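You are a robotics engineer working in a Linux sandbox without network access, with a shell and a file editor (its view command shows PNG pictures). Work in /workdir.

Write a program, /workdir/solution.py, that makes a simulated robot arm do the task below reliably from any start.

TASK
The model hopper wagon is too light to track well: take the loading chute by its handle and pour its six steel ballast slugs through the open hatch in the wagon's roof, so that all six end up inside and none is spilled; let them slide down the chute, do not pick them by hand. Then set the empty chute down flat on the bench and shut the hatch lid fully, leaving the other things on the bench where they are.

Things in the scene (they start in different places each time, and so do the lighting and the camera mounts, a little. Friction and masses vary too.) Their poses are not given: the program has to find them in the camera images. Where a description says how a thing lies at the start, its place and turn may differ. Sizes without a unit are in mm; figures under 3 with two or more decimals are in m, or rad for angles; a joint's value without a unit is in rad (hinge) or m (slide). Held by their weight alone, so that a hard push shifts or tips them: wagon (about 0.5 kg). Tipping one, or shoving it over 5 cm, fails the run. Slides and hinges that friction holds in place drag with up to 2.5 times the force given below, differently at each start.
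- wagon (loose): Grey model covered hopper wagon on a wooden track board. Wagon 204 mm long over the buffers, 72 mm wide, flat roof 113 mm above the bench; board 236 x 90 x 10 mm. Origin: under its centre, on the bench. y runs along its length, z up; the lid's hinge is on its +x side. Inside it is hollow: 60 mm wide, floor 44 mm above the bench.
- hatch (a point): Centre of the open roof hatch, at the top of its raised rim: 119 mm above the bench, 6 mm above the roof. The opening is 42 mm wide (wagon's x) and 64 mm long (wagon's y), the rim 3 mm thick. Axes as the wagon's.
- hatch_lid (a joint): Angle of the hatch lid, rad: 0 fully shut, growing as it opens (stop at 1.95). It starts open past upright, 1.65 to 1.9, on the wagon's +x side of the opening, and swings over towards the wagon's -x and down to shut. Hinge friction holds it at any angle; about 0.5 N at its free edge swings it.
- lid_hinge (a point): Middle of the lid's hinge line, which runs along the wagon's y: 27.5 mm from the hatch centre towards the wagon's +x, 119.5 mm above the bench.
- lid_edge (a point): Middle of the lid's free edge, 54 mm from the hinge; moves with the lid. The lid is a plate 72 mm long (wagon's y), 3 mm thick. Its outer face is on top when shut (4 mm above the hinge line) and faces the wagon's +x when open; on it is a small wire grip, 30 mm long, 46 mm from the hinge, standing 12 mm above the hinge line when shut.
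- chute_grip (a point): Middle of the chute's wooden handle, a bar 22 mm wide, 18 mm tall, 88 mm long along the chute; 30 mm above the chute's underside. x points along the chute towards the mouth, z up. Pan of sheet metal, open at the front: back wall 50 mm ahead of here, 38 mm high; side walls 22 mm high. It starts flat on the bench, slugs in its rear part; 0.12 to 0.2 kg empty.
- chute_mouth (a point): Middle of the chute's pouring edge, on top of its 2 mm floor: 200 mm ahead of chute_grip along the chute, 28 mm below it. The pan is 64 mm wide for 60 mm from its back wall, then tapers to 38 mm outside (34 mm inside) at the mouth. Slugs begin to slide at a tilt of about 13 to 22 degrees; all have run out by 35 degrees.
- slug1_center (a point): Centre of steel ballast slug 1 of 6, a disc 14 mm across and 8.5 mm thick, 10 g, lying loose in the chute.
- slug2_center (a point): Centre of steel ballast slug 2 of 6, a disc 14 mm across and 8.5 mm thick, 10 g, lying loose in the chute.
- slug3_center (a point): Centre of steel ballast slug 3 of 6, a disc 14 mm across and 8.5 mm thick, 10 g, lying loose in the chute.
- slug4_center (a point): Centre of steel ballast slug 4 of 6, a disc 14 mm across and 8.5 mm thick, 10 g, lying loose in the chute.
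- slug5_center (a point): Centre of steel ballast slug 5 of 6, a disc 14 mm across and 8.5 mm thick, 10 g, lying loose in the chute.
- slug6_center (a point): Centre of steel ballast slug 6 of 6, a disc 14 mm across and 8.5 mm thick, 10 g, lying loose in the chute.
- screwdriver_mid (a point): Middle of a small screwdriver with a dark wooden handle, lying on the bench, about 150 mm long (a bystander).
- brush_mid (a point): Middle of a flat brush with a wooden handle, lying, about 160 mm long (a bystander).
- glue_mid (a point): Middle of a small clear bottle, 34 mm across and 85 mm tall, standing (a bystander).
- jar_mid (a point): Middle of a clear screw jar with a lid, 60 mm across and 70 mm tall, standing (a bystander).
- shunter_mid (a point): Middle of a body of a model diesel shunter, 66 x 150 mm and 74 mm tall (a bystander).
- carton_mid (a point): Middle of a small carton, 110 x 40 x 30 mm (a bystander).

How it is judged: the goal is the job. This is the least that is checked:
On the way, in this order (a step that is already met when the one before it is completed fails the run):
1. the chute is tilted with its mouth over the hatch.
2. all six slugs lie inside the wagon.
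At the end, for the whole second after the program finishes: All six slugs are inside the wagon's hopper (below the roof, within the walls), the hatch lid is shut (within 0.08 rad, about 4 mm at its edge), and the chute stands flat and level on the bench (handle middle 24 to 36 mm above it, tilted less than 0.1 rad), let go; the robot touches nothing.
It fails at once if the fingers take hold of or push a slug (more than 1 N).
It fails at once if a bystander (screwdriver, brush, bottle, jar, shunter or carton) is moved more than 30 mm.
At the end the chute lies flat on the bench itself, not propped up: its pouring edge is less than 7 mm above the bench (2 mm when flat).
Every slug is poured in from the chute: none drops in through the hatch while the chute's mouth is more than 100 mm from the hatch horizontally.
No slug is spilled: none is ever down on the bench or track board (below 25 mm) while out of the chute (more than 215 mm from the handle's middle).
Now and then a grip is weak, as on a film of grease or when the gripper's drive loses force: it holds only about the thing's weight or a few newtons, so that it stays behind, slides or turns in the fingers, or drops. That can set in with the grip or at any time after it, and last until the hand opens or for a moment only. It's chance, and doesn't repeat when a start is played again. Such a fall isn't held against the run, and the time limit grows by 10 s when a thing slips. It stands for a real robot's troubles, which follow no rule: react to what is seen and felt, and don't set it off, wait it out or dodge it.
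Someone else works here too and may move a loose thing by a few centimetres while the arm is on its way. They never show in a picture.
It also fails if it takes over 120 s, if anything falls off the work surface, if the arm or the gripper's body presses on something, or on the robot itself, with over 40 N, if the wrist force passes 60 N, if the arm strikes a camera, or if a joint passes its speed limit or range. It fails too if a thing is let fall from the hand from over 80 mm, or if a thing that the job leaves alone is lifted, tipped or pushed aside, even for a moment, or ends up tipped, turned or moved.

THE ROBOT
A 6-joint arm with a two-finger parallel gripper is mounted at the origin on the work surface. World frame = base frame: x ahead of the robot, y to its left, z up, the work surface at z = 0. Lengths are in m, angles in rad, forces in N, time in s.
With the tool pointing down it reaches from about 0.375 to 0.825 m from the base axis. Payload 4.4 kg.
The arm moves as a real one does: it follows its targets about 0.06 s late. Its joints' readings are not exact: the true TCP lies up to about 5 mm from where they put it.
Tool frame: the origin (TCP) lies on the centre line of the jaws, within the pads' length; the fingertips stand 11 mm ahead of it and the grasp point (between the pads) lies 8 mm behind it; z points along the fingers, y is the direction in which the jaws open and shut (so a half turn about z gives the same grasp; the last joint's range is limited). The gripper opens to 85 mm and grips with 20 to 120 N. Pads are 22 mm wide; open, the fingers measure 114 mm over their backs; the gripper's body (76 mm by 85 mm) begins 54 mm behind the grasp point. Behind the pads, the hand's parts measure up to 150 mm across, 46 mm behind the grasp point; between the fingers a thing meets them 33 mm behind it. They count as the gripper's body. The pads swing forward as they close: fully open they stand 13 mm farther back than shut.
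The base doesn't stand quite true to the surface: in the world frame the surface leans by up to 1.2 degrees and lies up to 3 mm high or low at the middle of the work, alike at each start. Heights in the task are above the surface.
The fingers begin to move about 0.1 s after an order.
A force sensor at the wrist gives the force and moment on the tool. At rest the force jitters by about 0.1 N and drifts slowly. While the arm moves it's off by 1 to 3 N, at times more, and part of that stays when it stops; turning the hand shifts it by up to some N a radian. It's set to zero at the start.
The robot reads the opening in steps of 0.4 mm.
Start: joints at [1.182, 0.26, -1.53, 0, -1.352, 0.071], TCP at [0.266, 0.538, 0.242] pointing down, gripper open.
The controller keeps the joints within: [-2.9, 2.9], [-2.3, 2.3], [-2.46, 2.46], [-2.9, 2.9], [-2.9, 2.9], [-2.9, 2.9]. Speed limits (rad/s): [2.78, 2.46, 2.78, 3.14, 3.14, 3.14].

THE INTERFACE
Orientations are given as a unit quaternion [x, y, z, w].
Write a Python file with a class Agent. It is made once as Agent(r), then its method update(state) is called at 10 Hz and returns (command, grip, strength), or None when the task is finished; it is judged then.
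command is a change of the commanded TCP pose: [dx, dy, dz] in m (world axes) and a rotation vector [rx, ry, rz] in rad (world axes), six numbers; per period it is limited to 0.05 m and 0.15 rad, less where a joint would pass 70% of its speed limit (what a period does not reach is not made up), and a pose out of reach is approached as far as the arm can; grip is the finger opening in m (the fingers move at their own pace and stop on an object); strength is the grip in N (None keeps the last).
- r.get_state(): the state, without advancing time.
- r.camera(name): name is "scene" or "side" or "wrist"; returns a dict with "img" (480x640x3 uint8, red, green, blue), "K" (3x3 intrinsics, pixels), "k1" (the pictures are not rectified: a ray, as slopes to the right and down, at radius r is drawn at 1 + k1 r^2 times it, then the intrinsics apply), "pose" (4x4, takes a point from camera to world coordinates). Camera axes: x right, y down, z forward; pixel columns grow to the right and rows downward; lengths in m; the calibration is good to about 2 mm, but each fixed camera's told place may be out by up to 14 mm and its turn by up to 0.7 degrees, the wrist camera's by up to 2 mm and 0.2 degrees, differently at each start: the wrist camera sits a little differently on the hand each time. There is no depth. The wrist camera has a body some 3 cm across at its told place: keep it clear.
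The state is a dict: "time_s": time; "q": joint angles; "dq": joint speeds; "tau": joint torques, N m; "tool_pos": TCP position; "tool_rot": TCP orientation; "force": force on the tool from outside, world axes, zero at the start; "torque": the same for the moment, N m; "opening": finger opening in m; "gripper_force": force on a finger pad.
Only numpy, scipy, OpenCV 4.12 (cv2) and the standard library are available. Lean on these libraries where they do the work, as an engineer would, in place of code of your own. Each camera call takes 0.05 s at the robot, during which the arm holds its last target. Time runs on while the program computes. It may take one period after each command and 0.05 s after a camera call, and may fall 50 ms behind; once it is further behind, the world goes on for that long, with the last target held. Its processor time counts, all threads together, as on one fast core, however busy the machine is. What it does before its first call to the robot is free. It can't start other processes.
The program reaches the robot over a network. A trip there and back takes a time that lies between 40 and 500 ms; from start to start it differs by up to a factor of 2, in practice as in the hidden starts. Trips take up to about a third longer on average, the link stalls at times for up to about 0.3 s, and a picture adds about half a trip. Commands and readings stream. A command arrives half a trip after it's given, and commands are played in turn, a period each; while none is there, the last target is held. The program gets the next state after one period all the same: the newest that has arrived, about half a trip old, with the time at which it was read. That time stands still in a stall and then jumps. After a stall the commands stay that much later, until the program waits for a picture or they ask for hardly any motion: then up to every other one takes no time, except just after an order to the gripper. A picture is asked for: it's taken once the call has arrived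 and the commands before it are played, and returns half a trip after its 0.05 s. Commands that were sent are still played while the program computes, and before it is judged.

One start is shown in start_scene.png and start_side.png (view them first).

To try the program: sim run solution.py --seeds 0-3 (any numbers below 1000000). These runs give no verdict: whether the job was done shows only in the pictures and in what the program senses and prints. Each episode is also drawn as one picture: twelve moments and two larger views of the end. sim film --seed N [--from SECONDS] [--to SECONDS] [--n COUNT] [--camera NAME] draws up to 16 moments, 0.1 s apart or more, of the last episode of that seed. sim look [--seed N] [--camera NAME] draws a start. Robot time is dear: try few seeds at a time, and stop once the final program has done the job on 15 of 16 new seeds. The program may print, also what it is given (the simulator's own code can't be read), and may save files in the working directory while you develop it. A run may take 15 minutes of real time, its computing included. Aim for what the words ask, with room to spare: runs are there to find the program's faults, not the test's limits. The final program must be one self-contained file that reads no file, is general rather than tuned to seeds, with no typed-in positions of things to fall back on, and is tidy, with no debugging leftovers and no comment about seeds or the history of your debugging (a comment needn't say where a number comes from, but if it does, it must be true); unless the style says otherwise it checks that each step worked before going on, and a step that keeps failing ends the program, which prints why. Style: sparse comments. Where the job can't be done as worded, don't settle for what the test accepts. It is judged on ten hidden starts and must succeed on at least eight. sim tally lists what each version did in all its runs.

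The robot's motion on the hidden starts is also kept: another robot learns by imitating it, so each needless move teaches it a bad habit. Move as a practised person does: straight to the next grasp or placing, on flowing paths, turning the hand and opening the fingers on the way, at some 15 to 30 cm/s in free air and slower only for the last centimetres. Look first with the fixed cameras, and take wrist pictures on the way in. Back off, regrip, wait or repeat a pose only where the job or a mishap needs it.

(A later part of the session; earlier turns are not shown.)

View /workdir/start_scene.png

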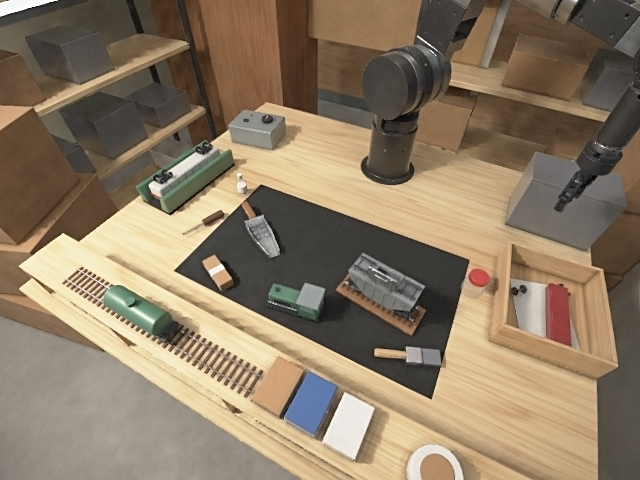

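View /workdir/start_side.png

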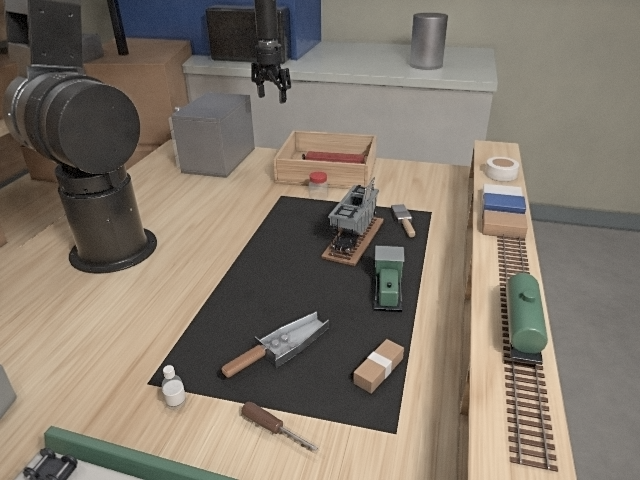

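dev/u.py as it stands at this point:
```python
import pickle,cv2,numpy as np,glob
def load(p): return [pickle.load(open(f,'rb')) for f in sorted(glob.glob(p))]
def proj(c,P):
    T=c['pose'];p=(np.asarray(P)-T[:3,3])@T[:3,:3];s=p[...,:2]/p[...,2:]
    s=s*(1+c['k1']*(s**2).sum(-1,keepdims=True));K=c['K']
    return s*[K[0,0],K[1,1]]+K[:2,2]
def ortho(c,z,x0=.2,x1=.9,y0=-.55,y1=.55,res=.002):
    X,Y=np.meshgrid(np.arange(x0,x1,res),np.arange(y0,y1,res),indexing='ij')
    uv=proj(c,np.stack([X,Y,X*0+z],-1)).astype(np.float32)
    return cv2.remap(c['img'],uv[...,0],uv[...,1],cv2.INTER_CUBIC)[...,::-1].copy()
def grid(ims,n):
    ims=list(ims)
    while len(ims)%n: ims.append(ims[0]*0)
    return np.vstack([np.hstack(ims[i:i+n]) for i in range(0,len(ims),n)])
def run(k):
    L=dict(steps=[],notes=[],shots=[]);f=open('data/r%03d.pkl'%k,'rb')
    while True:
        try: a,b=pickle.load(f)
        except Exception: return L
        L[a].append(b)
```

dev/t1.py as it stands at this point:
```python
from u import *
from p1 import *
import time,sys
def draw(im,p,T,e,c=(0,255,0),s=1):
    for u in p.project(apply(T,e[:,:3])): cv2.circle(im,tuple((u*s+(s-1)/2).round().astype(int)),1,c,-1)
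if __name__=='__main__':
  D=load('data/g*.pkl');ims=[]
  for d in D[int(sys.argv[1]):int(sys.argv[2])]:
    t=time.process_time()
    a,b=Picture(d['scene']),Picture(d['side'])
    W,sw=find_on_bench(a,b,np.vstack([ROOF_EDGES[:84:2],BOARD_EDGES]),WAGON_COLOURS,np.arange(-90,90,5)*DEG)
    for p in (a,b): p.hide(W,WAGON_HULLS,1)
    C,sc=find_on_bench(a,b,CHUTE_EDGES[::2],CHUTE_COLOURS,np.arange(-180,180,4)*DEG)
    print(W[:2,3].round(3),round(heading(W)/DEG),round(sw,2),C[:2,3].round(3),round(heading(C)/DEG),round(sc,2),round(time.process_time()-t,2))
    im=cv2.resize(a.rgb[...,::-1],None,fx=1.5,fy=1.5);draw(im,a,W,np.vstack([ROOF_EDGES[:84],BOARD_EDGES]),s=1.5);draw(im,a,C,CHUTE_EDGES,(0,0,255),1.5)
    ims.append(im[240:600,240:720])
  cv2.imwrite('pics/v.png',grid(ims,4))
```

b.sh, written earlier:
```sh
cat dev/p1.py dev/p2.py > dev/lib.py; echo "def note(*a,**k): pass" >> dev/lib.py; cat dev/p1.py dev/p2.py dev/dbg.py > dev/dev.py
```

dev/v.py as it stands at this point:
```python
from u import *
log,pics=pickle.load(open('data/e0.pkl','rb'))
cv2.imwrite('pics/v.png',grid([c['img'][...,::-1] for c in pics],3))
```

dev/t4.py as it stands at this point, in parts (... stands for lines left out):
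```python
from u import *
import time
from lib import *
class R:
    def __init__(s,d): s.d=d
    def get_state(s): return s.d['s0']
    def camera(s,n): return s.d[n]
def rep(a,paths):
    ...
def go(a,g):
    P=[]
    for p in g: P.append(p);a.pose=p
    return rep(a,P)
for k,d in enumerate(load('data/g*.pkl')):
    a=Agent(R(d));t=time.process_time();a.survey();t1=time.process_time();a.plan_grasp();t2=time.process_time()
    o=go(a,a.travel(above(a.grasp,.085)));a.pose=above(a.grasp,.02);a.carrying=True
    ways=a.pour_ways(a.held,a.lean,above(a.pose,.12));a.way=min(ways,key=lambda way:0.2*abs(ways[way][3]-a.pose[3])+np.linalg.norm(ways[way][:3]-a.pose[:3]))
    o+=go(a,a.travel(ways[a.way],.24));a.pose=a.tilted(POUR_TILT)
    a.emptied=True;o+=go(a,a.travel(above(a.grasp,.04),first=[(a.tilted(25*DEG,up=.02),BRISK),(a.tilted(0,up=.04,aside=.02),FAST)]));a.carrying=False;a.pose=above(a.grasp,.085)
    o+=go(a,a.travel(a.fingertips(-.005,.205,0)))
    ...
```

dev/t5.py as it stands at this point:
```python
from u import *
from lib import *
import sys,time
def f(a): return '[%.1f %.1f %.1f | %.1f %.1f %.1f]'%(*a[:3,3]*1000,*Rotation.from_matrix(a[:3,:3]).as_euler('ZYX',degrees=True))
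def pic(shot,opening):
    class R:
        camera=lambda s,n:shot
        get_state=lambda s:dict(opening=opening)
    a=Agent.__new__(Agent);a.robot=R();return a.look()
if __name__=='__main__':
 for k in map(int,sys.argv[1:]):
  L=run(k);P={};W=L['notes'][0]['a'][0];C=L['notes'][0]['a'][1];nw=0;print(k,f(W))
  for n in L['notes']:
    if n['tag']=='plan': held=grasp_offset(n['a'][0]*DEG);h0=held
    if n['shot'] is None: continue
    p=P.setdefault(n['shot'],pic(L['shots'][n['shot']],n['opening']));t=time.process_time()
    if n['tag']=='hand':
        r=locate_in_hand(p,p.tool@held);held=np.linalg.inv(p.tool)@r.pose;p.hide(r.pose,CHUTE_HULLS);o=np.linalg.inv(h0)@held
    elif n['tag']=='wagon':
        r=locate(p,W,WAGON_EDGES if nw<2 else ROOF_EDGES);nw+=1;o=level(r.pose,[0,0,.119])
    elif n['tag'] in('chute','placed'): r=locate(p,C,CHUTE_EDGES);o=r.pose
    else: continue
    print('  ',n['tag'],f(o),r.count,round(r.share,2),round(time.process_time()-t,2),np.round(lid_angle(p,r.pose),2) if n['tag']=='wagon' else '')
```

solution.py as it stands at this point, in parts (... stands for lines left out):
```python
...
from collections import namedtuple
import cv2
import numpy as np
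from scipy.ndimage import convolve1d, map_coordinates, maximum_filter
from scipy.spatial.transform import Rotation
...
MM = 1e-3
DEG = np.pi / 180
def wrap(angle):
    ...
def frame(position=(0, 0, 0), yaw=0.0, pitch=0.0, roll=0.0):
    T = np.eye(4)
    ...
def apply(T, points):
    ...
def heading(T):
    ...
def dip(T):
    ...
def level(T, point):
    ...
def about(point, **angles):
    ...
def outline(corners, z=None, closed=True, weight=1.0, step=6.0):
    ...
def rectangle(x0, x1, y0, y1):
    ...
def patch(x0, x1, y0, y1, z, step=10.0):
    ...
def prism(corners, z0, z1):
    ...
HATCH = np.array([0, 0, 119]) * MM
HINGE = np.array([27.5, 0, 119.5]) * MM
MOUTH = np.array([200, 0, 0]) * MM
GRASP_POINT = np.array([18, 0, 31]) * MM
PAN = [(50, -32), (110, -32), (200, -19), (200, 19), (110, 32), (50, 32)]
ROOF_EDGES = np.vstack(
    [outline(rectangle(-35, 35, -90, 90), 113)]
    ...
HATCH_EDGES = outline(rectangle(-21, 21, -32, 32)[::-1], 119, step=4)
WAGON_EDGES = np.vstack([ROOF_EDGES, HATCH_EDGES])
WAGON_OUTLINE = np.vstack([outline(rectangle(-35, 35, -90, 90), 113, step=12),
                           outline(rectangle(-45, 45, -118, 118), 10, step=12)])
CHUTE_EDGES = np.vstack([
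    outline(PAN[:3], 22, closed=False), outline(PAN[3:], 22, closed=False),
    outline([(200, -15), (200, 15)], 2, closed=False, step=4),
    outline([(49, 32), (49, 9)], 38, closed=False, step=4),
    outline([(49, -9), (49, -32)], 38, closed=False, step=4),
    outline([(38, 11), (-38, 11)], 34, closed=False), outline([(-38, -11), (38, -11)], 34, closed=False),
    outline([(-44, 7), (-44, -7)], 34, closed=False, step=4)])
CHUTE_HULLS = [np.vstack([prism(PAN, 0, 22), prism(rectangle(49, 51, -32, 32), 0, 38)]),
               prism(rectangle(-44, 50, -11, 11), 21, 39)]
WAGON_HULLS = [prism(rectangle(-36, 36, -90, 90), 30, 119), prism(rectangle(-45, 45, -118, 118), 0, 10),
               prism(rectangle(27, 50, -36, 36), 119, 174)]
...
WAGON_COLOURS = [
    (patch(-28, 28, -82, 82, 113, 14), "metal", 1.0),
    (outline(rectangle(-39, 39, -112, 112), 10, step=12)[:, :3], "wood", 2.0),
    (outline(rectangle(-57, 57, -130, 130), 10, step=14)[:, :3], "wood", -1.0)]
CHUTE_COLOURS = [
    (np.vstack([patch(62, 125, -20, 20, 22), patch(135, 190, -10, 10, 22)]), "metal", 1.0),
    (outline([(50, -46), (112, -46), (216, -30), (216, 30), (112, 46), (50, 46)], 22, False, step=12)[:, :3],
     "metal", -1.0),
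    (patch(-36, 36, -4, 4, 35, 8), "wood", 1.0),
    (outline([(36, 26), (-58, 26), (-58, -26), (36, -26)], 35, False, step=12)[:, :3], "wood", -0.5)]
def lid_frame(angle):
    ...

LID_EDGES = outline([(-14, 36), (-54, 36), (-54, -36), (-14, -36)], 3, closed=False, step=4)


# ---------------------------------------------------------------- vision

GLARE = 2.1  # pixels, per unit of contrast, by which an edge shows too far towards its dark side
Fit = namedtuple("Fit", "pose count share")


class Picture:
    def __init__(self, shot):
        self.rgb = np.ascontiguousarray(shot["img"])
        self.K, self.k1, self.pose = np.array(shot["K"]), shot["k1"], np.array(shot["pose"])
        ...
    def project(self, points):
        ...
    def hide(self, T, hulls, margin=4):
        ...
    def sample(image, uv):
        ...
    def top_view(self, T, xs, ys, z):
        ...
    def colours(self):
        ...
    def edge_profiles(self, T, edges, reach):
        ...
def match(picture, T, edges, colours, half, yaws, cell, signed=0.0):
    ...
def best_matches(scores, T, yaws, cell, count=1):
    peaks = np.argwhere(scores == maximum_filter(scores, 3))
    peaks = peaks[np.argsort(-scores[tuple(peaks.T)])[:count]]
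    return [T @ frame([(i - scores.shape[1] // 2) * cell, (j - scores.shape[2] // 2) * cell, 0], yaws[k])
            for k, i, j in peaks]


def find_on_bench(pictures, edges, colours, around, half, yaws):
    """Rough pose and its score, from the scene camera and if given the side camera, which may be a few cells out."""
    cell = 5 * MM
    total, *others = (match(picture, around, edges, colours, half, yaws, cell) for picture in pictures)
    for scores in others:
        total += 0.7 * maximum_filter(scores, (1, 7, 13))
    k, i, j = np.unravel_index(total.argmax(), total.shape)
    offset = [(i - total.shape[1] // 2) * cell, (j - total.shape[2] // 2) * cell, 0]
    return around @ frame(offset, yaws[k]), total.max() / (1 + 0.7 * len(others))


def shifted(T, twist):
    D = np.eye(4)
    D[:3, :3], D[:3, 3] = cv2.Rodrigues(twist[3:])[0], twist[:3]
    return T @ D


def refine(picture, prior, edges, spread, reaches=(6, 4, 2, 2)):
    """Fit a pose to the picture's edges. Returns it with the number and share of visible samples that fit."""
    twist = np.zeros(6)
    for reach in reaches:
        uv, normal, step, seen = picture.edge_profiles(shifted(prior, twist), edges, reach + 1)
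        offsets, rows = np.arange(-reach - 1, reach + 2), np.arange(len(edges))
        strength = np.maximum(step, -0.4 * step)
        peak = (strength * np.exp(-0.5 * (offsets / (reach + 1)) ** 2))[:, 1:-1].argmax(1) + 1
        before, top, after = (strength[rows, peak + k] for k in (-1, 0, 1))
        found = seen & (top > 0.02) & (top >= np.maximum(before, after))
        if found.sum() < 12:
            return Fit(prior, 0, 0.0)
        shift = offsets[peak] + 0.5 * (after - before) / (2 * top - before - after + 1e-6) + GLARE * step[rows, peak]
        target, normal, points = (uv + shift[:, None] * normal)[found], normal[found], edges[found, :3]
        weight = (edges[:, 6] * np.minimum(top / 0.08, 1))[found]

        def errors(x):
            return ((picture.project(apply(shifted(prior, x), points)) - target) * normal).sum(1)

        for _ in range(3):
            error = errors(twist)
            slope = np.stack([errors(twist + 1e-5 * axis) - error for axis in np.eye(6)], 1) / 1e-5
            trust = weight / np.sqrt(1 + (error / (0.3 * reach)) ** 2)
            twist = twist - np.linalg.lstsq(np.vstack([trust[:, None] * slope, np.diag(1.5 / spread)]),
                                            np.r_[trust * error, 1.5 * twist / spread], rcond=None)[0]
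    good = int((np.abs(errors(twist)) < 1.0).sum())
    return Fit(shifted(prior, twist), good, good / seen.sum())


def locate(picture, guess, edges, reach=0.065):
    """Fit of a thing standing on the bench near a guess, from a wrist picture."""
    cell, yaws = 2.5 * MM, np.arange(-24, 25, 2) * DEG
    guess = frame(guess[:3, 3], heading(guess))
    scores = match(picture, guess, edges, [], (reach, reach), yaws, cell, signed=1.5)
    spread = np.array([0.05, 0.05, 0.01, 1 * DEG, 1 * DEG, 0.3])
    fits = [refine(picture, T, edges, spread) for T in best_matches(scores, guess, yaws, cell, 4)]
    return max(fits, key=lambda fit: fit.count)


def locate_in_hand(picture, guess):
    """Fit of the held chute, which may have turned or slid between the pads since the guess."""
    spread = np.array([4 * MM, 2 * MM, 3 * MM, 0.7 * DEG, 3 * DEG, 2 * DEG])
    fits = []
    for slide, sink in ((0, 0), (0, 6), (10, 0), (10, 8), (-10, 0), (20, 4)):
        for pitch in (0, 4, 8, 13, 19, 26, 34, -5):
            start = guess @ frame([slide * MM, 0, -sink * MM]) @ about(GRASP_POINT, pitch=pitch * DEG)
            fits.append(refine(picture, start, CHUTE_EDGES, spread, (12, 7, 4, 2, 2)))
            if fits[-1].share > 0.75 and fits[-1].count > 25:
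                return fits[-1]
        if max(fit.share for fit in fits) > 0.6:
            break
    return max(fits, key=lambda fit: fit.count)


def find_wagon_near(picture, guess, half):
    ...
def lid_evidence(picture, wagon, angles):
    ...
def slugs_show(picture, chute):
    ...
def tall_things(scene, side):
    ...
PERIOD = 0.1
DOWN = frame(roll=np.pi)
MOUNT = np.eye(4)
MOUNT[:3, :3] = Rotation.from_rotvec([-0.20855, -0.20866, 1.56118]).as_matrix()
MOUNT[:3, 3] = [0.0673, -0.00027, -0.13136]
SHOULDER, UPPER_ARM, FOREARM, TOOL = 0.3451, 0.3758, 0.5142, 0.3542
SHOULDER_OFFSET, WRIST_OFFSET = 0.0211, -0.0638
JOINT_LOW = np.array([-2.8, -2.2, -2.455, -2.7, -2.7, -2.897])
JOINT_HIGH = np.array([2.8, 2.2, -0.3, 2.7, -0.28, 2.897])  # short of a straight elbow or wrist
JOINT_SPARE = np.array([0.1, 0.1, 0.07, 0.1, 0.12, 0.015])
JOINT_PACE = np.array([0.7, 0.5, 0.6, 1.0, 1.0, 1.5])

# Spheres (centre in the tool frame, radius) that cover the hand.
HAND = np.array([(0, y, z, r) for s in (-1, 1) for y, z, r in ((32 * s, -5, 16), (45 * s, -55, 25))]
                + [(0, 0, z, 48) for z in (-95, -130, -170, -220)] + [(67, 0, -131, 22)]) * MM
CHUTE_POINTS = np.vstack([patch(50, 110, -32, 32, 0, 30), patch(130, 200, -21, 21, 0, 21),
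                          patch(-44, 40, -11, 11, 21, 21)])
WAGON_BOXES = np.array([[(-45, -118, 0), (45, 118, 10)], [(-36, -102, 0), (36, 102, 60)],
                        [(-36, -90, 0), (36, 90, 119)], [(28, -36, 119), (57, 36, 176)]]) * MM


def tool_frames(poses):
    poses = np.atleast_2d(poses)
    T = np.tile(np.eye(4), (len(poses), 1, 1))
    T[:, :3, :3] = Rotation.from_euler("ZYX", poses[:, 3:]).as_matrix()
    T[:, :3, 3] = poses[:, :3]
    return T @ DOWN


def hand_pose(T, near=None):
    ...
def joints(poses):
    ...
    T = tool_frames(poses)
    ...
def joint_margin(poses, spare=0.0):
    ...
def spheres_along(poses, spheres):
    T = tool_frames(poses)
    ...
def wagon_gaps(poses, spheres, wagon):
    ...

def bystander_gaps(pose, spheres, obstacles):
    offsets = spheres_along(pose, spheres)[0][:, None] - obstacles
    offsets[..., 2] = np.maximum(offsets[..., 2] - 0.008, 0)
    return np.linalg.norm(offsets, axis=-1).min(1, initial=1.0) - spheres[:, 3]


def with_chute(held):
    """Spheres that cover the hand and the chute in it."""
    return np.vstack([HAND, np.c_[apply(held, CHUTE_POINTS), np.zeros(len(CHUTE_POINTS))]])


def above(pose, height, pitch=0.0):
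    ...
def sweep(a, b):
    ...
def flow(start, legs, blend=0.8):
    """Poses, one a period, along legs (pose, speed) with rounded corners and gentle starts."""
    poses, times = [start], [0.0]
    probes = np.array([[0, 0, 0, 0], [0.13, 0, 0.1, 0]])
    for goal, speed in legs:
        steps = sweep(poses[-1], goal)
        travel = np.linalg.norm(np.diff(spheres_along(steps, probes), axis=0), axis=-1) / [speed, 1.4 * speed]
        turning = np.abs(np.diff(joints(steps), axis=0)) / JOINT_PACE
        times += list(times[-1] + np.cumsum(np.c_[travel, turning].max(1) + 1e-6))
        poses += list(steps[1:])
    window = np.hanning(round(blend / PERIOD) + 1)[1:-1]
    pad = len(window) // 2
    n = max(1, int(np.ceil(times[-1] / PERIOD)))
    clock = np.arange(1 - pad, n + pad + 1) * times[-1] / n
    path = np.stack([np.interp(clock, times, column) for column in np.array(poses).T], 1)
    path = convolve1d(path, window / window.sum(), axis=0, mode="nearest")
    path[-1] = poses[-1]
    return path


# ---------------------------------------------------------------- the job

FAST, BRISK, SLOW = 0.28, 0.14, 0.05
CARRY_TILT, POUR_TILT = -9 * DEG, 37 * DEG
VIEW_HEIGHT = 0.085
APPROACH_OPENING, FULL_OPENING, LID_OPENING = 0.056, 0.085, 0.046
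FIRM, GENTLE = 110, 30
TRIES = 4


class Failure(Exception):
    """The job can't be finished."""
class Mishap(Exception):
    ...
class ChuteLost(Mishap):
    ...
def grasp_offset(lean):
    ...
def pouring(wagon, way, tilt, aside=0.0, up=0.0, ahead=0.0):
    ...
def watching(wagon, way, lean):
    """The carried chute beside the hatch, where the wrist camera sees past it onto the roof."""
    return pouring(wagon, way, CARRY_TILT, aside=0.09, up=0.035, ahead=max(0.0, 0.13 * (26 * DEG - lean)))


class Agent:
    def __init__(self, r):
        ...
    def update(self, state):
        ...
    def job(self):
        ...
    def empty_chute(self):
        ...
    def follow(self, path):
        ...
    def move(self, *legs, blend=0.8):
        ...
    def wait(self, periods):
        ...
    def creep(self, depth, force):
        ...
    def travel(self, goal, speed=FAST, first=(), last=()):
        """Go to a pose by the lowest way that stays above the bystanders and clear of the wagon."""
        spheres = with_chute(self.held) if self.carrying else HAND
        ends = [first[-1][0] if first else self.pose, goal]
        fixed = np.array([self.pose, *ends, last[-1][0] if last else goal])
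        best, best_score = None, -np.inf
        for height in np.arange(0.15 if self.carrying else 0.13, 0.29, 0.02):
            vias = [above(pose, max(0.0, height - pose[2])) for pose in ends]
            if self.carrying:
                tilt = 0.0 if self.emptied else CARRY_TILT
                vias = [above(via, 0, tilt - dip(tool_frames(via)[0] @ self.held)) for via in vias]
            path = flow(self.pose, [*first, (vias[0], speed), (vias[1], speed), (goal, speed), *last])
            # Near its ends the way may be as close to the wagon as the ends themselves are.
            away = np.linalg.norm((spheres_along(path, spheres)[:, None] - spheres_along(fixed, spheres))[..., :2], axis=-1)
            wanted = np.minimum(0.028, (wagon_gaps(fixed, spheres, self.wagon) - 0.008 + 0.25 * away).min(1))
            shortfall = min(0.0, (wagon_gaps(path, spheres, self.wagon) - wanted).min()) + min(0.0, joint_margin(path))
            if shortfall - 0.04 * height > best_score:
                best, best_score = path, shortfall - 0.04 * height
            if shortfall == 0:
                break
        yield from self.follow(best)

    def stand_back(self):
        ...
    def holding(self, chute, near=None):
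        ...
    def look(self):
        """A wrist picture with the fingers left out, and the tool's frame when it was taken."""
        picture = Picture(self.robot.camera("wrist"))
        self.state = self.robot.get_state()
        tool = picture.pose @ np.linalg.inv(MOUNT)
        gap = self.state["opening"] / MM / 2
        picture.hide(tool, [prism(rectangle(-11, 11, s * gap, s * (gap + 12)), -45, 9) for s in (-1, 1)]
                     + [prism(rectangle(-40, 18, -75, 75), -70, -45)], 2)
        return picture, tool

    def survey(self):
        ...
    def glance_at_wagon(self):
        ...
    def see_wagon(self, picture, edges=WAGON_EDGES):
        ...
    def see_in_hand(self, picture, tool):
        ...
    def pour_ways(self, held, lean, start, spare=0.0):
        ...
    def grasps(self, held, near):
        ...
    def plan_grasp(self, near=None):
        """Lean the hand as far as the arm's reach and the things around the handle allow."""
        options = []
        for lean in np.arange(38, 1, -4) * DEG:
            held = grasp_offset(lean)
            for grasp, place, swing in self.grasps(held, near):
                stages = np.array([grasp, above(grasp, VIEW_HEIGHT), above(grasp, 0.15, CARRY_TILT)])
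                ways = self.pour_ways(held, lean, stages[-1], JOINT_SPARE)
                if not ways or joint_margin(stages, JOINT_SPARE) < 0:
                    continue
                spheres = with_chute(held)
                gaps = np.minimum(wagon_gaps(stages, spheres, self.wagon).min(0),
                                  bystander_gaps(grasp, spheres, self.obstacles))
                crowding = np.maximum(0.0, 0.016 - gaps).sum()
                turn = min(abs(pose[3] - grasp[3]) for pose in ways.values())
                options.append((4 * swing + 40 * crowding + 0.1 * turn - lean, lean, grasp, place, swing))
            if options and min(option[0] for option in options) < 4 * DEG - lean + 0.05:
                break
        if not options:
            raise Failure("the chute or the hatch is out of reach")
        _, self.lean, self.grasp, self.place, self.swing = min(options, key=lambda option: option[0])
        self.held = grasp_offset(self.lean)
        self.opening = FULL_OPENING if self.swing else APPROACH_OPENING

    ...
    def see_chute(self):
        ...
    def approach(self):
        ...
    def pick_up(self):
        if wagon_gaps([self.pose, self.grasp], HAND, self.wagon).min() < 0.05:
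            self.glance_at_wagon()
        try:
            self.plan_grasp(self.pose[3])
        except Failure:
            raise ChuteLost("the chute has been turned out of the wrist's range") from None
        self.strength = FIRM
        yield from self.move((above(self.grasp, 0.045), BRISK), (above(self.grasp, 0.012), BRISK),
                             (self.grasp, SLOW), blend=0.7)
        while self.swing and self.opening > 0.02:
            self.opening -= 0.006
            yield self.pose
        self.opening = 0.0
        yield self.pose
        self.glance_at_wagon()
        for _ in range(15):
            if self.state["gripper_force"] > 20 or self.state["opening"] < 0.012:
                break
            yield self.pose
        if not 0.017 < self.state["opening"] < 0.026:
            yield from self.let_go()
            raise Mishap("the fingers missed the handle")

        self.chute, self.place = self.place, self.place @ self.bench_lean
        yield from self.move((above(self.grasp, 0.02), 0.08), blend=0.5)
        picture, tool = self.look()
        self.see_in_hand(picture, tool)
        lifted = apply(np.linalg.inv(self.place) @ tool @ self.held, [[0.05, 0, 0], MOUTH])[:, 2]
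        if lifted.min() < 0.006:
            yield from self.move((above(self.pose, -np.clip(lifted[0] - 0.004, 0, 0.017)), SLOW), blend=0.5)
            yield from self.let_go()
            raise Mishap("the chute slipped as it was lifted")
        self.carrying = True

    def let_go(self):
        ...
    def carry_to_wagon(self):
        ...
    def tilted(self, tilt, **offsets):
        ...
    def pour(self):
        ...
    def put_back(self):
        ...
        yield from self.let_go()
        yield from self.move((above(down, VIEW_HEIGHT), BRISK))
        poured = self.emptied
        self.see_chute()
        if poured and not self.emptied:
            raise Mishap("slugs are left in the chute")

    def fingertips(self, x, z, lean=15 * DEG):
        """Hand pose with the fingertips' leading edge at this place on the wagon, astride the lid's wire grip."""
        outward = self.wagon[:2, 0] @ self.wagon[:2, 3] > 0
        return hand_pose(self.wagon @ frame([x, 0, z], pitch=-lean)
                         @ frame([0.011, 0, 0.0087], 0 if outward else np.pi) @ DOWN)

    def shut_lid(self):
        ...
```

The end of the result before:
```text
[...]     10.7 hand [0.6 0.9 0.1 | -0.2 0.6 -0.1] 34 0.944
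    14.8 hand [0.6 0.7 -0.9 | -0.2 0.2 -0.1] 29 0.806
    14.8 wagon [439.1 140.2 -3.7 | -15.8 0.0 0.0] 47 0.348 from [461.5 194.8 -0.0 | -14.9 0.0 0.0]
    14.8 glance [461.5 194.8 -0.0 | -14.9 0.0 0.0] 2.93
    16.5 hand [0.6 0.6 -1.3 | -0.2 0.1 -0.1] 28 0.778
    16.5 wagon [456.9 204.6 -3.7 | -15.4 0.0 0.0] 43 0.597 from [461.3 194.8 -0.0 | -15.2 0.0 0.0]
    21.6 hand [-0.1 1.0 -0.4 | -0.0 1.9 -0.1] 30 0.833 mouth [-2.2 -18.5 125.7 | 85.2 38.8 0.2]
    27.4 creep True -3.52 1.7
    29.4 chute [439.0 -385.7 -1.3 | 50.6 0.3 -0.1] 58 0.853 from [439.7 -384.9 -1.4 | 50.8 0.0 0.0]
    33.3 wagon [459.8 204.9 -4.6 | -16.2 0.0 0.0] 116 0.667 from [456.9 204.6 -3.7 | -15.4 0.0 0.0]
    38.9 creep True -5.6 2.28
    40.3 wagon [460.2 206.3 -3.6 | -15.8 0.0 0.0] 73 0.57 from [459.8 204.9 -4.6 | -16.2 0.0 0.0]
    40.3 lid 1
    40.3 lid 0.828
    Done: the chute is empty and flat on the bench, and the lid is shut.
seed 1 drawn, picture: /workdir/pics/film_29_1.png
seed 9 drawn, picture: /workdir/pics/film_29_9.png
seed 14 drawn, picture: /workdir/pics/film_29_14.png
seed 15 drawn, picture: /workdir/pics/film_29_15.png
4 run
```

```bash
cd /workdir; cat > dev/t9.py <<'E'
from u import *
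from lib import *
np.set_printoptions(precision=2,suppress=True,linewidth=200)
L=run(9)
for st,p,o in L['steps'][20:200:5]: print('%.1f'%st['time_s'],joints(p)[0],st['q'])
for k,t,w in ((9,30.9,[.537,-.232]),(2,4.1,[.568,-.158])):
  for st,p,o in run(k)['steps']:
    if abs(st['time_s']-t)<.25: print(k,st['time_s'],(st['tool_pos']-[*w,0])*1000)
E
python3 dev/t9.py; cat > dev/show3.py <<'E'
from t1 import *
ims=[]
for a in sys.argv[1:]:
  k,t=a.split(':');L=run(int(k));n=min([n for n in L['notes'] if n['shot'] is not None],key=lambda n:abs(n['t']-float(t)))
  p=Picture(L['shots'][n['shot']]);im=p.rgb[...,::-1].copy()
  for m in L['notes']:
    if m['shot']==n['shot']:
      for T,E in m['draw']: draw(im,p,T,E)
  cv2.putText(im,a,(5,470),0,.7,(0,255,255),2);ims.append(im)
cv2.imwrite('pics/v.png',grid(ims,3))
E
python3 dev/show3.py 8:14 8:39.3 7:17.3 10:14.8 9:18.3 9:35.6
```

View /workdir/pics/v.png

```text
3.5 [ 0.75  0.58 -1.38 -0.23 -1.49  2.53] [ 0.9   0.37 -1.61 -0.28 -1.28  2.01]
4.0 [ 0.6   0.76 -1.2  -0.14 -1.61  2.85] [ 0.72  0.59 -1.38 -0.23 -1.48  2.51]
5.0 [ 0.6   0.8  -1.17 -0.14 -1.64  2.86] [ 0.61  0.73 -1.24 -0.16 -1.57  2.73]
5.6 [ 0.62  1.   -1.01 -0.19 -1.76  2.85] [ 0.61  0.81 -1.18 -0.18 -1.63  2.73]
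6.1 [ 0.62  1.06 -0.99 -0.19 -1.73  2.86] [ 0.63  1.   -1.04 -0.21 -1.71  2.73]
6.6 [ 0.62  1.06 -0.99 -0.19 -1.73  2.86] [ 0.63  1.03 -1.04 -0.21 -1.68  2.73]
7.1 [ 0.62  1.06 -0.99 -0.19 -1.73  2.86] [ 0.63  1.03 -1.04 -0.22 -1.68  2.73]
7.6 [ 0.62  1.06 -0.99 -0.19 -1.73  2.86] [ 0.63  1.03 -1.04 -0.22 -1.68  2.73]
8.5 [ 0.62  1.04 -0.99 -0.19 -1.75  2.86] [ 0.63  1.03 -1.04 -0.22 -1.68  2.74]
9.3 [ 0.62  1.03 -0.97 -0.2  -1.79  2.85] [ 0.63  1.   -1.04 -0.22 -1.71  2.73]
9.8 [ 0.63  1.03 -0.87 -0.25 -1.99  2.81] [ 0.63  1.   -1.   -0.23 -1.79  2.72]
10.3 [ 0.64  0.87 -1.12 -0.34 -1.88  2.7 ] [ 0.64  0.98 -0.94 -0.29 -1.95  2.65]
10.8 [ 0.64  0.69 -1.41 -0.44 -1.73  2.61] [ 0.65  0.79 -1.23 -0.38 -1.82  2.55]
11.3 [ 0.63  0.49 -1.7  -0.54 -1.57  2.52] [ 0.65  0.62 -1.51 -0.47 -1.67  2.46]
11.8 [ 0.62  0.28 -1.99 -0.65 -1.43  2.44] [ 0.65  0.41 -1.8  -0.58 -1.51  2.37]
12.3 [ 0.6   0.04 -2.27 -0.75 -1.31  2.35] [ 0.63  0.19 -2.08 -0.68 -1.38  2.29]
12.8 [ 0.58 -0.06 -2.37 -0.79 -1.27  2.31] [ 0.6  -0.03 -2.33 -0.77 -1.28  2.2 ]
14.0 [ 0.52 -0.03 -2.3  -0.76 -1.23  2.23] [ 0.58 -0.11 -2.4  -0.8  -1.24  2.16]
14.5 [ 0.39  0.03 -2.14 -0.65 -1.17  2.03] [ 0.48 -0.06 -2.29 -0.75 -1.18  2.03]
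14.9 [ 0.29 -0.01 -2.07 -0.5  -1.16  1.82] [ 0.37 -0.01 -2.16 -0.63 -1.13  1.85]
15.5 [ 0.21 -0.04 -2.02 -0.38 -1.18  1.68] [ 0.26 -0.05 -2.09 -0.46 -1.12  1.63]
16.0 [ 0.13 -0.05 -1.96 -0.28 -1.22  1.54] [ 0.18 -0.08 -2.03 -0.34 -1.15  1.48]
16.5 [ 0.05 -0.03 -1.89 -0.17 -1.26  1.41] [ 0.09 -0.08 -1.97 -0.22 -1.19  1.34]
17.0 [-0.04 -0.01 -1.82 -0.07 -1.32  1.29] [ 0.01 -0.06 -1.9  -0.12 -1.24  1.22]
17.5 [-0.1   0.02 -1.76  0.   -1.37  1.21] [-0.08 -0.02 -1.82 -0.01 -1.31  1.1 ]
18.0 [-0.1   0.02 -1.76  0.   -1.37  1.21] [-0.13  0.   -1.77  0.04 -1.35  1.04]
18.8 [ 0.1  -0.06 -1.92 -0.24 -1.26  1.48] [-0.11 -0.   -1.78  0.02 -1.34  1.06]
19.3 [ 0.41 -0.01 -2.11 -0.63 -1.24  2.02] [ 0.15 -0.12 -1.99 -0.31 -1.21  1.43]
19.8 [ 0.51  0.23 -1.89 -0.59 -1.38  2.25] [ 0.43 -0.03 -2.14 -0.64 -1.21  1.93]
20.3 [ 0.56  0.47 -1.6  -0.47 -1.54  2.43] [ 0.52  0.21 -1.91 -0.59 -1.35  2.13]
20.9 [ 0.59  0.69 -1.3  -0.34 -1.71  2.61] [ 0.58  0.48 -1.59 -0.46 -1.53  2.34]
21.3 [ 0.61  0.88 -1.04 -0.22 -1.83  2.79] [ 0.61  0.68 -1.3  -0.34 -1.69  2.52]
21.8 [ 0.61  0.98 -1.04 -0.19 -1.71  2.85] [ 0.63  0.86 -1.08 -0.23 -1.78  2.69]
22.3 [ 0.61  1.01 -1.04 -0.19 -1.69  2.86] [ 0.63  0.96 -1.09 -0.21 -1.66  2.73]
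22.8 [ 0.61  1.01 -1.04 -0.19 -1.68  2.86] [ 0.63  0.97 -1.09 -0.21 -1.64  2.73]
23.3 [ 0.61  1.01 -1.04 -0.19 -1.68  2.86] [ 0.63  0.98 -1.09 -0.21 -1.64  2.73]
9 30.6583 [ 73.99   8.87 205.78]
9 30.75 [ 81.34  10.72 200.72]
9 30.8667 [ 82.55  12.4  187.87]
9 30.9583 [ 80.39  12.71 179.03]
9 31.0333 [ 77.3   12.54 174.33]
2 3.9 [ 37.38 302.63 154.12]
2 4.0 [ 43.26 284.38 150.88]
2 4.075 [ 47.05 270.25 148.27]
2 4.1833 [ 51.69 250.32 144.5 ]
2 4.2833 [ 55.25 233.01 141.1 ]
```

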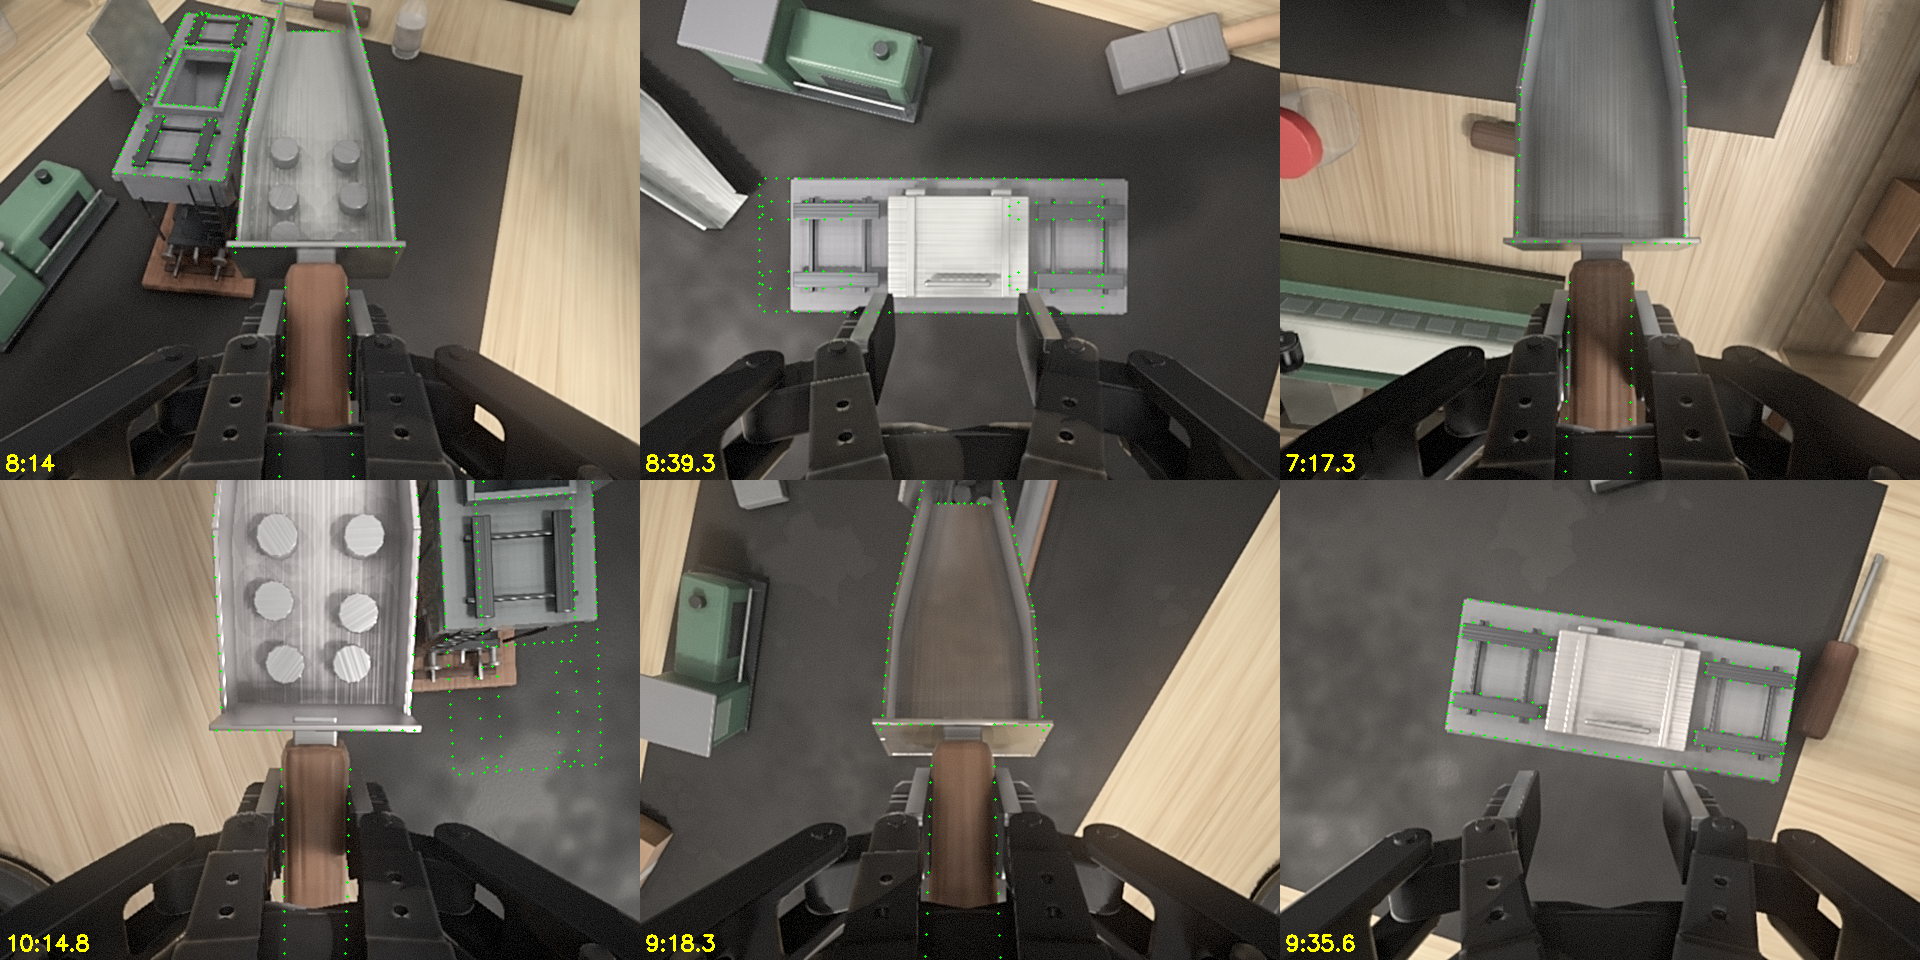

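```bash
cd /workdir; python3 - <<'E'
s=open('solution.py').read()
def R(a,b,n=1):
    global s
    assert a in s,a
    s=s.replace(a,b)
R("""        times += list(times[-1] + np.cumsum(np.c_[travel, turning].max(1) + 1e-6))""","""        spin = np.linalg.norm(np.diff(steps[:, 3:], axis=0), axis=1) / TURN_PACE
        times += list(times[-1] + np.cumsum(np.c_[travel, turning, spin].max(1) + 1e-6))""")
R("JOINT_PACE = np.array([0.7, 0.5, 0.6, 1.0, 1.0, 1.5])\n","JOINT_PACE = np.array([0.7, 0.5, 0.6, 1.0, 1.0, 1.5])\nTURN_PACE = 1.3\n")
R("def refine(picture, prior, edges, spread, reaches=(6, 4, 2, 2)):\n    \"\"\"Fit a pose to the picture's edges. Returns it with the number and share of visible samples that fit.\"\"\"",
  "def refine(picture, prior, edges, spread, reaches=(6, 4, 2, 2), contrary=0.4):\n    \"\"\"Fit a pose to the picture's edges; those that are bright on the wrong side count by `contrary`.\"\"\"")
R("-0.4 * step","-contrary * step")
R('Fit = namedtuple("Fit", "pose count share")','Fit = namedtuple("Fit", "pose count share")  # number and share of the visible edge samples that fit')
R("""    fits = [refine(picture, T, edges, spread) for T in best_matches(scores, guess, yaws, cell, 4)]
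    return max(fits, key=lambda fit: fit.count)""","""    starts = best_matches(scores, guess, yaws, cell, 4) + best_matches(crop(scores, 5), guess, yaws, cell, 2)
    return best_fit(refine(picture, T, edges, spread) for T in starts)""")
R("def find_on_bench(","""def crop(scores, cells):
    i, j = np.array(scores.shape[1:]) // 2
    return scores[:, i - cells:i + cells + 1, j - cells:j + cells + 1]


def best_fit(fits):
    return max(fits, key=lambda fit: fit.count * fit.share)


def find_on_bench(""")
R("""    fits = []
    for slide""","""    fits = [refine(picture, guess, CHUTE_EDGES, spread, (5, 3, 2, 2), 0.9)]
    for slide""")
R("""            start = guess @ frame([slide""","""            if fits[-1].share > 0.8 and fits[-1].count > 25:
                return fits[-1]
            start = guess @ frame([slide""")
R("""(12, 7, 4, 2, 2)))
            if fits[-1].share > 0.75 and fits[-1].count > 25:
                return fits[-1]
""","""(12, 7, 4, 2, 2), 0.9))
""")
R("    return max(fits, key=lambda fit: fit.count)\n","    return best_fit(fits)\n")
R("""    return pouring(wagon, way, CARRY_TILT, aside=0.09, up=0.035, ahead=max(0.0, 0.13 * (26 * DEG - lean)))""","""    return pouring(wagon, way, CARRY_TILT, aside=0.09, up=0.035, ahead=0.025 + max(0.0, 0.13 * (26 * DEG - lean)))""")
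# hand spheres by opening
R('''# Spheres (centre in the tool frame, radius) that cover the hand.
HAND = np.array([(0, y, z, r) for s in (-1, 1) for y, z, r in ((32 * s, -5, 16), (45 * s, -55, 25))]
                + [(0, 0, z, 48) for z in (-95, -130, -170, -220)] + [(67, 0, -131, 22)]) * MM
''','')
R('''def tool_frames(''','''def hand_spheres(opening):
    """Spheres (centre in the tool frame, radius) that cover the hand."""
    fingers = [(0, s * y, z, r) for s in (-1, 1) for y, z, r in ((opening / MM / 2 + 4, -5, 16), (45, -55, 25))]
    return np.array(fingers + [(0, 0, z, 48) for z in (-95, -130, -170, -220)] + [(67, 0, -131, 22)]) * MM


def tool_frames(''')
R("def with_chute(held):","def with_chute(held, opening=0.022):");R("np.vstack([HAND, np.c_","np.vstack([hand_spheres(opening), np.c_")
R("if self.carrying else HAND","if self.carrying else hand_spheres(self.opening)")
R("                spheres = with_chute(held)\n","                spheres = with_chute(held, FULL_OPENING if swing else APPROACH_OPENING)\n")
R("self.grasp], HAND, self.wagon)","self.grasp], hand_spheres(self.opening), self.wagon)")
R("APPROACH_OPENING, FULL_OPENING, LID_OPENING = 0.056, 0.085, 0.046","APPROACH_OPENING, FULL_OPENING = 0.056, 0.085")
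R("""        gap = self.state["opening"] / MM / 2
""","""        reached = hand_pose(tool, self.pose[3])
        if np.abs(reached - self.pose)[3:].max() > 3 * DEG:  # the controller has cut a command short
            self.pose = reached
        gap = self.state["opening"] / MM / 2
""")
a=s.index("    def fingertips(")
s=s[:a]+'''    def fingertip(self, way, x, z, lean=12 * DEG):
        """Pose of the shut hand with its tip's leading edge at this place on the wagon, beside the lid's wire grip."""
        edge = self.wagon @ frame([x, -way * 0.03, z], pitch=-lean)
        return hand_pose(edge @ frame([0.0075, 0, 0.011], way * 90 * DEG) @ DOWN)

    def shut_lid(self):
        """Push near the free edge and a little towards the hinge, so as not to tip the wagon."""
        self.opening, self.strength = 0.0, GENTLE
        way = min((-1, 1), key=lambda way: abs(self.fingertip(way, 0, 0)[3] - self.pose[3]))
        arc = [apply(lid_frame(angle), [-radius, 0, 0.004]) for angle, radius in
               zip(np.linspace(78 * DEG, 0.07, 8), np.linspace(0.043, 0.038, 8))]
        for attempt in range(TRIES):
            yield from self.travel(self.fingertip(way, 0.085, 0.165 + 0.012 * attempt, 6 * DEG))
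            if not self.see_wagon(self.look()[0], ROOF_EDGES):
                continue
            yield from self.move((self.fingertip(way, 0.062, 0.162), 0.08),
                                 *[(self.fingertip(way, x, z), 0.06) for x, _, z in arc])
            pressed = yield from self.creep(0.01, 3.5)
            yield from self.move((self.fingertip(way, 0.0, 0.175), BRISK), blend=0.6)
            picture, _ = self.look()
            wagon = locate(picture, self.wagon, ROOF_EDGES, 0.03).pose
            shut = lid_evidence(picture, wagon, (0.0, 0.03))
            ajar = lid_evidence(picture, wagon, np.arange(0.15, 0.8, 0.04))
            if shut > ajar - (0.3 if pressed else 0.0):
                return
            print(f"At {self.state['time_s']:.1f} s: the lid is not shut")
        raise Failure("the lid could not be shut")
'''
R("            yield from self.travel(self.fingertip(way, 0.085","            yield from self.travel(self.fingertip(way, 0.085")
open('solution.py','w').write(s)
d=open('dev/dbg.py').read().replace("HAND","hand_spheres(s.opening)");open('dev/dbg.py','w').write(d)
d=open('dev/t4.py').read().replace("HAND","hand_spheres(a.opening)").replace("a.travel(a.fingertips(-.005,.205,0))","a.travel(a.fingertip(min((-1,1),key=lambda w:abs(a.fingertip(w,0,0)[3]-a.pose[3])),.085,.165,.1))").replace("a.carrying=False;","a.carrying=False;a.opening=0;");open('dev/t4.py','w').write(d)
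E
sh dev/b.sh; cat > dev/t5.py <<'E'
from u import *
from lib import *
import sys,time
def f(a): return '[%.1f %.1f %.1f | %.1f %.1f %.1f]'%(*a[:3,3]*1000,*Rotation.from_matrix(a[:3,:3]).as_euler('ZYX',degrees=True))
def pic(shot,opening):
    class R:
        camera=lambda s,n:shot
        get_state=lambda s:dict(opening=opening)
    a=Agent.__new__(Agent);a.robot=R();a.pose=np.zeros(6);return a.look()
if __name__=='__main__':
 for k in map(int,sys.argv[1:]):
  L=run(k);P={};print(k);held=None
  for n in L['notes']:
    if n['tag']=='plan': held=grasp_offset(n['a'][0]*DEG);h0=held
    if n['shot'] is None: continue
    p,tool=P.setdefault(n['shot'],pic(L['shots'][n['shot']],n['opening']));t=time.process_time()
    if n['tag']=='hand':
        r=locate_in_hand(p,tool@held);held=np.linalg.inv(tool)@r.pose;p.hide(r.pose,CHUTE_HULLS);o=np.linalg.inv(h0)@held
    elif n['tag']=='wagon':
        r=locate(p,n['a'][4] if k>6 else frame([.008,-.008,0])@n['wagon'],WAGON_EDGES if len(n['draw'][0][1])==len(WAGON_EDGES) else ROOF_EDGES);o=level(r.pose,[0,0,.119])
    else: continue
    print('  ',n['tag'],f(o),r.count,round(r.share,2),round(time.process_time()-t,2))
E
python3 dev/t5.py 1 2 3 5 7 8 10; python3 dev/t4.py
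```

```text
1
   hand [-0.5 -1.1 -1.4 | 0.4 0.2 0.0] 41 0.98 0.01
   hand [-0.5 -1.4 -1.8 | 0.6 0.4 0.0] 38 0.9 0.01
   wagon [644.4 204.6 -4.1 | -14.2 0.0 0.0] 62 0.71 0.1
   hand [-0.7 -1.1 -3.1 | -0.2 1.5 0.0] 43 0.93 0.01
   wagon [643.4 204.1 -2.4 | -14.5 0.0 0.0] 132 0.75 0.11
   wagon [646.6 219.9 3.1 | -14.3 0.0 0.0] 60 0.48 0.1
2
   hand [-1.1 -0.9 0.8 | 0.1 1.4 0.1] 64 0.91 0.01
   hand [-5.2 -0.9 2.0 | 0.0 8.0 0.1] 60 0.86 0.02
   wagon [549.6 -137.2 -1.7 | 2.7 0.0 0.0] 73 0.69 0.1
   hand [-5.7 -0.9 2.6 | 0.0 8.8 0.0] 54 0.77 0.1
   wagon [549.5 -140.1 -0.2 | 2.3 0.0 0.0] 127 0.78 0.1
   wagon [548.8 -140.6 -0.3 | 2.3 0.0 0.0] 74 0.61 0.09
3
   hand [-0.2 -0.7 -1.3 | -0.0 0.6 0.0] 39 0.98 0.01
   hand [-0.1 -0.8 -1.7 | -0.0 0.4 0.0] 35 0.88 0.01
   wagon [580.1 69.3 -1.1 | -14.7 0.0 0.0] 67 0.74 0.1
   hand [-0.9 -0.9 -1.3 | 0.1 1.8 0.0] 34 0.81 0.01
   wagon [581.6 68.8 -3.2 | -14.9 0.0 0.0] 125 0.73 0.1
   wagon [582.0 69.6 -2.6 | -14.6 0.0 0.0] 88 0.7 0.09
5
   hand [-0.3 -1.1 -1.4 | -0.3 0.2 0.1] 38 1.0 0.01
   hand [-0.2 -1.1 -1.9 | -0.3 0.0 0.1] 35 0.92 0.01
   wagon [599.0 -268.9 0.9 | -7.9 0.0 0.0] 43 0.67 0.1
   hand [-1.4 -1.0 -2.3 | -0.3 2.0 0.2] 34 0.89 0.01
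   wagon [602.3 -267.8 -0.7 | -7.9 0.0 0.0] 115 0.66 0.1
   wagon [601.7 -268.6 2.1 | -7.9 0.0 0.0] 73 0.61 0.09
7
   hand [-0.7 -1.3 1.9 | 0.1 1.3 0.0] 41 0.98 0.01
   hand [-0.6 -1.4 2.4 | 0.1 1.7 0.1] 38 0.9 0.01
   wagon [604.4 -254.0 -0.9 | 12.1 0.0 0.0] 64 0.7 0.1
   hand [-1.8 -1.4 3.6 | 0.0 3.4 0.0] 38 0.86 0.01
   wagon [602.5 -256.6 0.2 | 11.8 0.0 0.0] 114 0.7 0.1
   wagon [601.6 -257.1 0.1 | 11.7 0.0 0.0] 70 0.55 0.09
8
   hand [-0.1 0.4 -2.1 | 0.1 0.6 0.1] 55 0.81 0.01
   hand [0.2 0.5 -2.8 | 0.0 0.5 0.1] 57 0.84 0.01
   wagon [579.6 -113.7 0.5 | 15.3 0.0 0.0] 151 0.79 0.1
   hand [-0.1 0.5 -2.3 | 0.0 1.8 0.2] 62 0.87 0.01
   wagon [576.7 -114.2 -1.1 | 15.1 0.0 0.0] 114 0.67 0.1
   wagon [571.5 -100.5 2.9 | 14.8 0.0 0.0] 61 0.48 0.09
10
   hand [0.6 0.9 0.1 | -0.2 0.6 -0.1] 33 0.92 0.01
   hand [0.4 0.7 -0.6 | -0.1 0.4 0.0] 32 0.89 0.01
   wagon [457.8 205.0 -5.0 | -15.8 0.0 0.0] 42 0.58 0.1
   hand [0.4 0.6 -0.9 | -0.1 0.3 0.2] 32 0.89 0.01
   wagon [456.9 204.6 -3.7 | -15.4 0.0 0.0] 43 0.6 0.1
   hand [-0.2 1.0 -0.1 | -0.0 2.0 0.2] 33 0.92 0.01
   wagon [459.8 204.9 -4.6 | -16.2 0.0 0.0] 116 0.67 0.11
   wagon [460.2 206.3 -3.6 | -15.8 0.0 0.0] 73 0.57 0.09
0 yaw -16 lean 26 swing 20 by 0.093 (n 43 zmax 0.24 gap 0.035 jm 0.04)(n 41 zmax 0.16 gap 0.028 jm 0.03)(n 39 zmax 0.26 gap 0.008 jm 0.03)(n 24 zmax 0.18 gap 0.014 jm 0.04) 0.74 0.09
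1 yaw -13 lean 14 swing 0 by 0.244 (n 32 zmax 0.24 gap 0.085 jm 0.21)(n 30 zmax 0.21 gap 0.043 jm 0.15)(n 30 zmax 0.26 gap 0.005 jm 0.19)(n 32 zmax 0.23 gap 0.014 jm 0.21) 0.57 0.06
2 yaw 15 lean 34 swing 0 by 0.117 (n 36 zmax 0.24 gap 0.216 jm 0.31)(n 41 zmax 0.16 gap 0.031 jm 0.24)(n 38 zmax 0.26 gap 0.008 jm 0.29)(n 24 zmax 0.18 gap 0.014 jm 0.31) 0.54 0.02
3 yaw 3 lean 38 swing 0 by 0.032 (n 34 zmax 0.24 gap 0.025 jm 0.36)(n 33 zmax 0.23 gap 0.011 jm 0.30)(n 37 zmax 0.26 gap 0.008 jm 0.33)(n 22 zmax 0.21 gap 0.014 jm 0.36) 0.54 0.06
4 yaw -15 lean 26 swing 0 by 0.050 (n 39 zmax 0.24 gap 0.030 jm 0.73)(n 34 zmax 0.23 gap 0.020 jm 0.34)(n 36 zmax 0.26 gap 0.008 jm 0.49)(n 17 zmax 0.19 gap 0.014 jm 0.73) 0.53 0.04
5 yaw -7 lean 10 swing 0 by 0.016 (n 25 zmax 0.24 gap 0.445 jm 0.86)(n 30 zmax 0.16 gap 0.033 jm 0.54)(n 30 zmax 0.26 gap 0.008 jm 0.82)(n 29 zmax 0.18 gap 0.014 jm 0.90) 0.54 0.08
6 yaw -4 lean 38 swing 0 by 0.049 (n 41 zmax 0.24 gap 0.038 jm 0.60)(n 32 zmax 0.16 gap 0.032 jm 0.42)(n 33 zmax 0.26 gap 0.008 jm 0.63)(n 21 zmax 0.18 gap 0.014 jm 0.62) 0.54 0.01
7 yaw -10 lean 38 swing 0 by 0.144 (n 24 zmax 0.24 gap 0.111 jm 0.42)(n 38 zmax 0.23 gap 0.039 jm 0.44)(n 41 zmax 0.26 gap 0.008 jm 0.45)(n 24 zmax 0.21 gap 0.014 jm 0.45) 0.55 0.01
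8 yaw 9 lean 38 swing 0 by 0.228 (n 34 zmax 0.24 gap 0.084 jm 0.09)(n 32 zmax 0.16 gap 0.036 jm 0.08)(n 42 zmax 0.26 gap 0.008 jm 0.08)(n 31 zmax 0.23 gap 0.014 jm 0.09) 0.55 0.01
9 yaw 10 lean 26 swing 20 by 0.063 (n 33 zmax 0.24 gap 0.325 jm 0.04)(n 35 zmax 0.16 gap 0.036 jm 0.03)(n 34 zmax 0.26 gap 0.008 jm 0.03)(n 23 zmax 0.18 gap 0.014 jm 0.04) 0.54 0.08
10 yaw -12 lean 22 swing 0 by 0.019 (n 41 zmax 0.24 gap 0.047 jm 0.68)(n 24 zmax 0.16 gap 0.038 jm 0.47)(n 26 zmax 0.26 gap 0.008 jm 0.67)(n 24 zmax 0.18 gap 0.014 jm 0.70) 0.56 0.05
11 yaw -17 lean 38 swing 0 by 0.116 (n 43 zmax 0.24 gap 0.051 jm 0.65)(n 40 zmax 0.21 gap 0.037 jm 0.19)(n 43 zmax 0.26 gap 0.008 jm 0.36)(n 25 zmax 0.18 gap 0.014 jm 0.55) 0.57 0.01
12 yaw -11 lean 38 swing 0 by 0.106 (n 28 zmax 0.24 gap 0.081 jm 0.57)(n 29 zmax 0.17 gap 0.039 jm 0.52)(n 33 zmax 0.26 gap 0.008 jm 0.53)(n 25 zmax 0.23 gap 0.014 jm 0.57) 0.56 0.01
13 yaw -9 lean 38 swing 0 by 0.081 (n 33 zmax 0.24 gap 0.238 jm 0.47)(n 26 zmax 0.16 gap 0.035 jm 0.43)(n 26 zmax 0.26 gap 0.008 jm 0.44)(n 21 zmax 0.18 gap 0.014 jm 0.47) 0.57 0.01
14 yaw 14 lean 18 swing 0 by 0.021 (n 31 zmax 0.24 gap 0.134 jm 0.83)(n 37 zmax 0.23 gap 0.036 jm 0.45)(n 45 zmax 0.26 gap 0.008 jm 0.22)(n 20 zmax 0.19 gap 0.014 jm 0.77) 0.57 0.05
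15 yaw -15 lean 2 swing 0 by 0.003 (n 47 zmax 0.24 gap 0.031 jm 0.74)(n 37 zmax 0.21 gap 0.037 jm 0.09)(n 34 zmax 0.26 gap 0.005 jm 0.31)(n 27 zmax 0.18 gap 0.014 jm 0.66) 0.57 0.09
```

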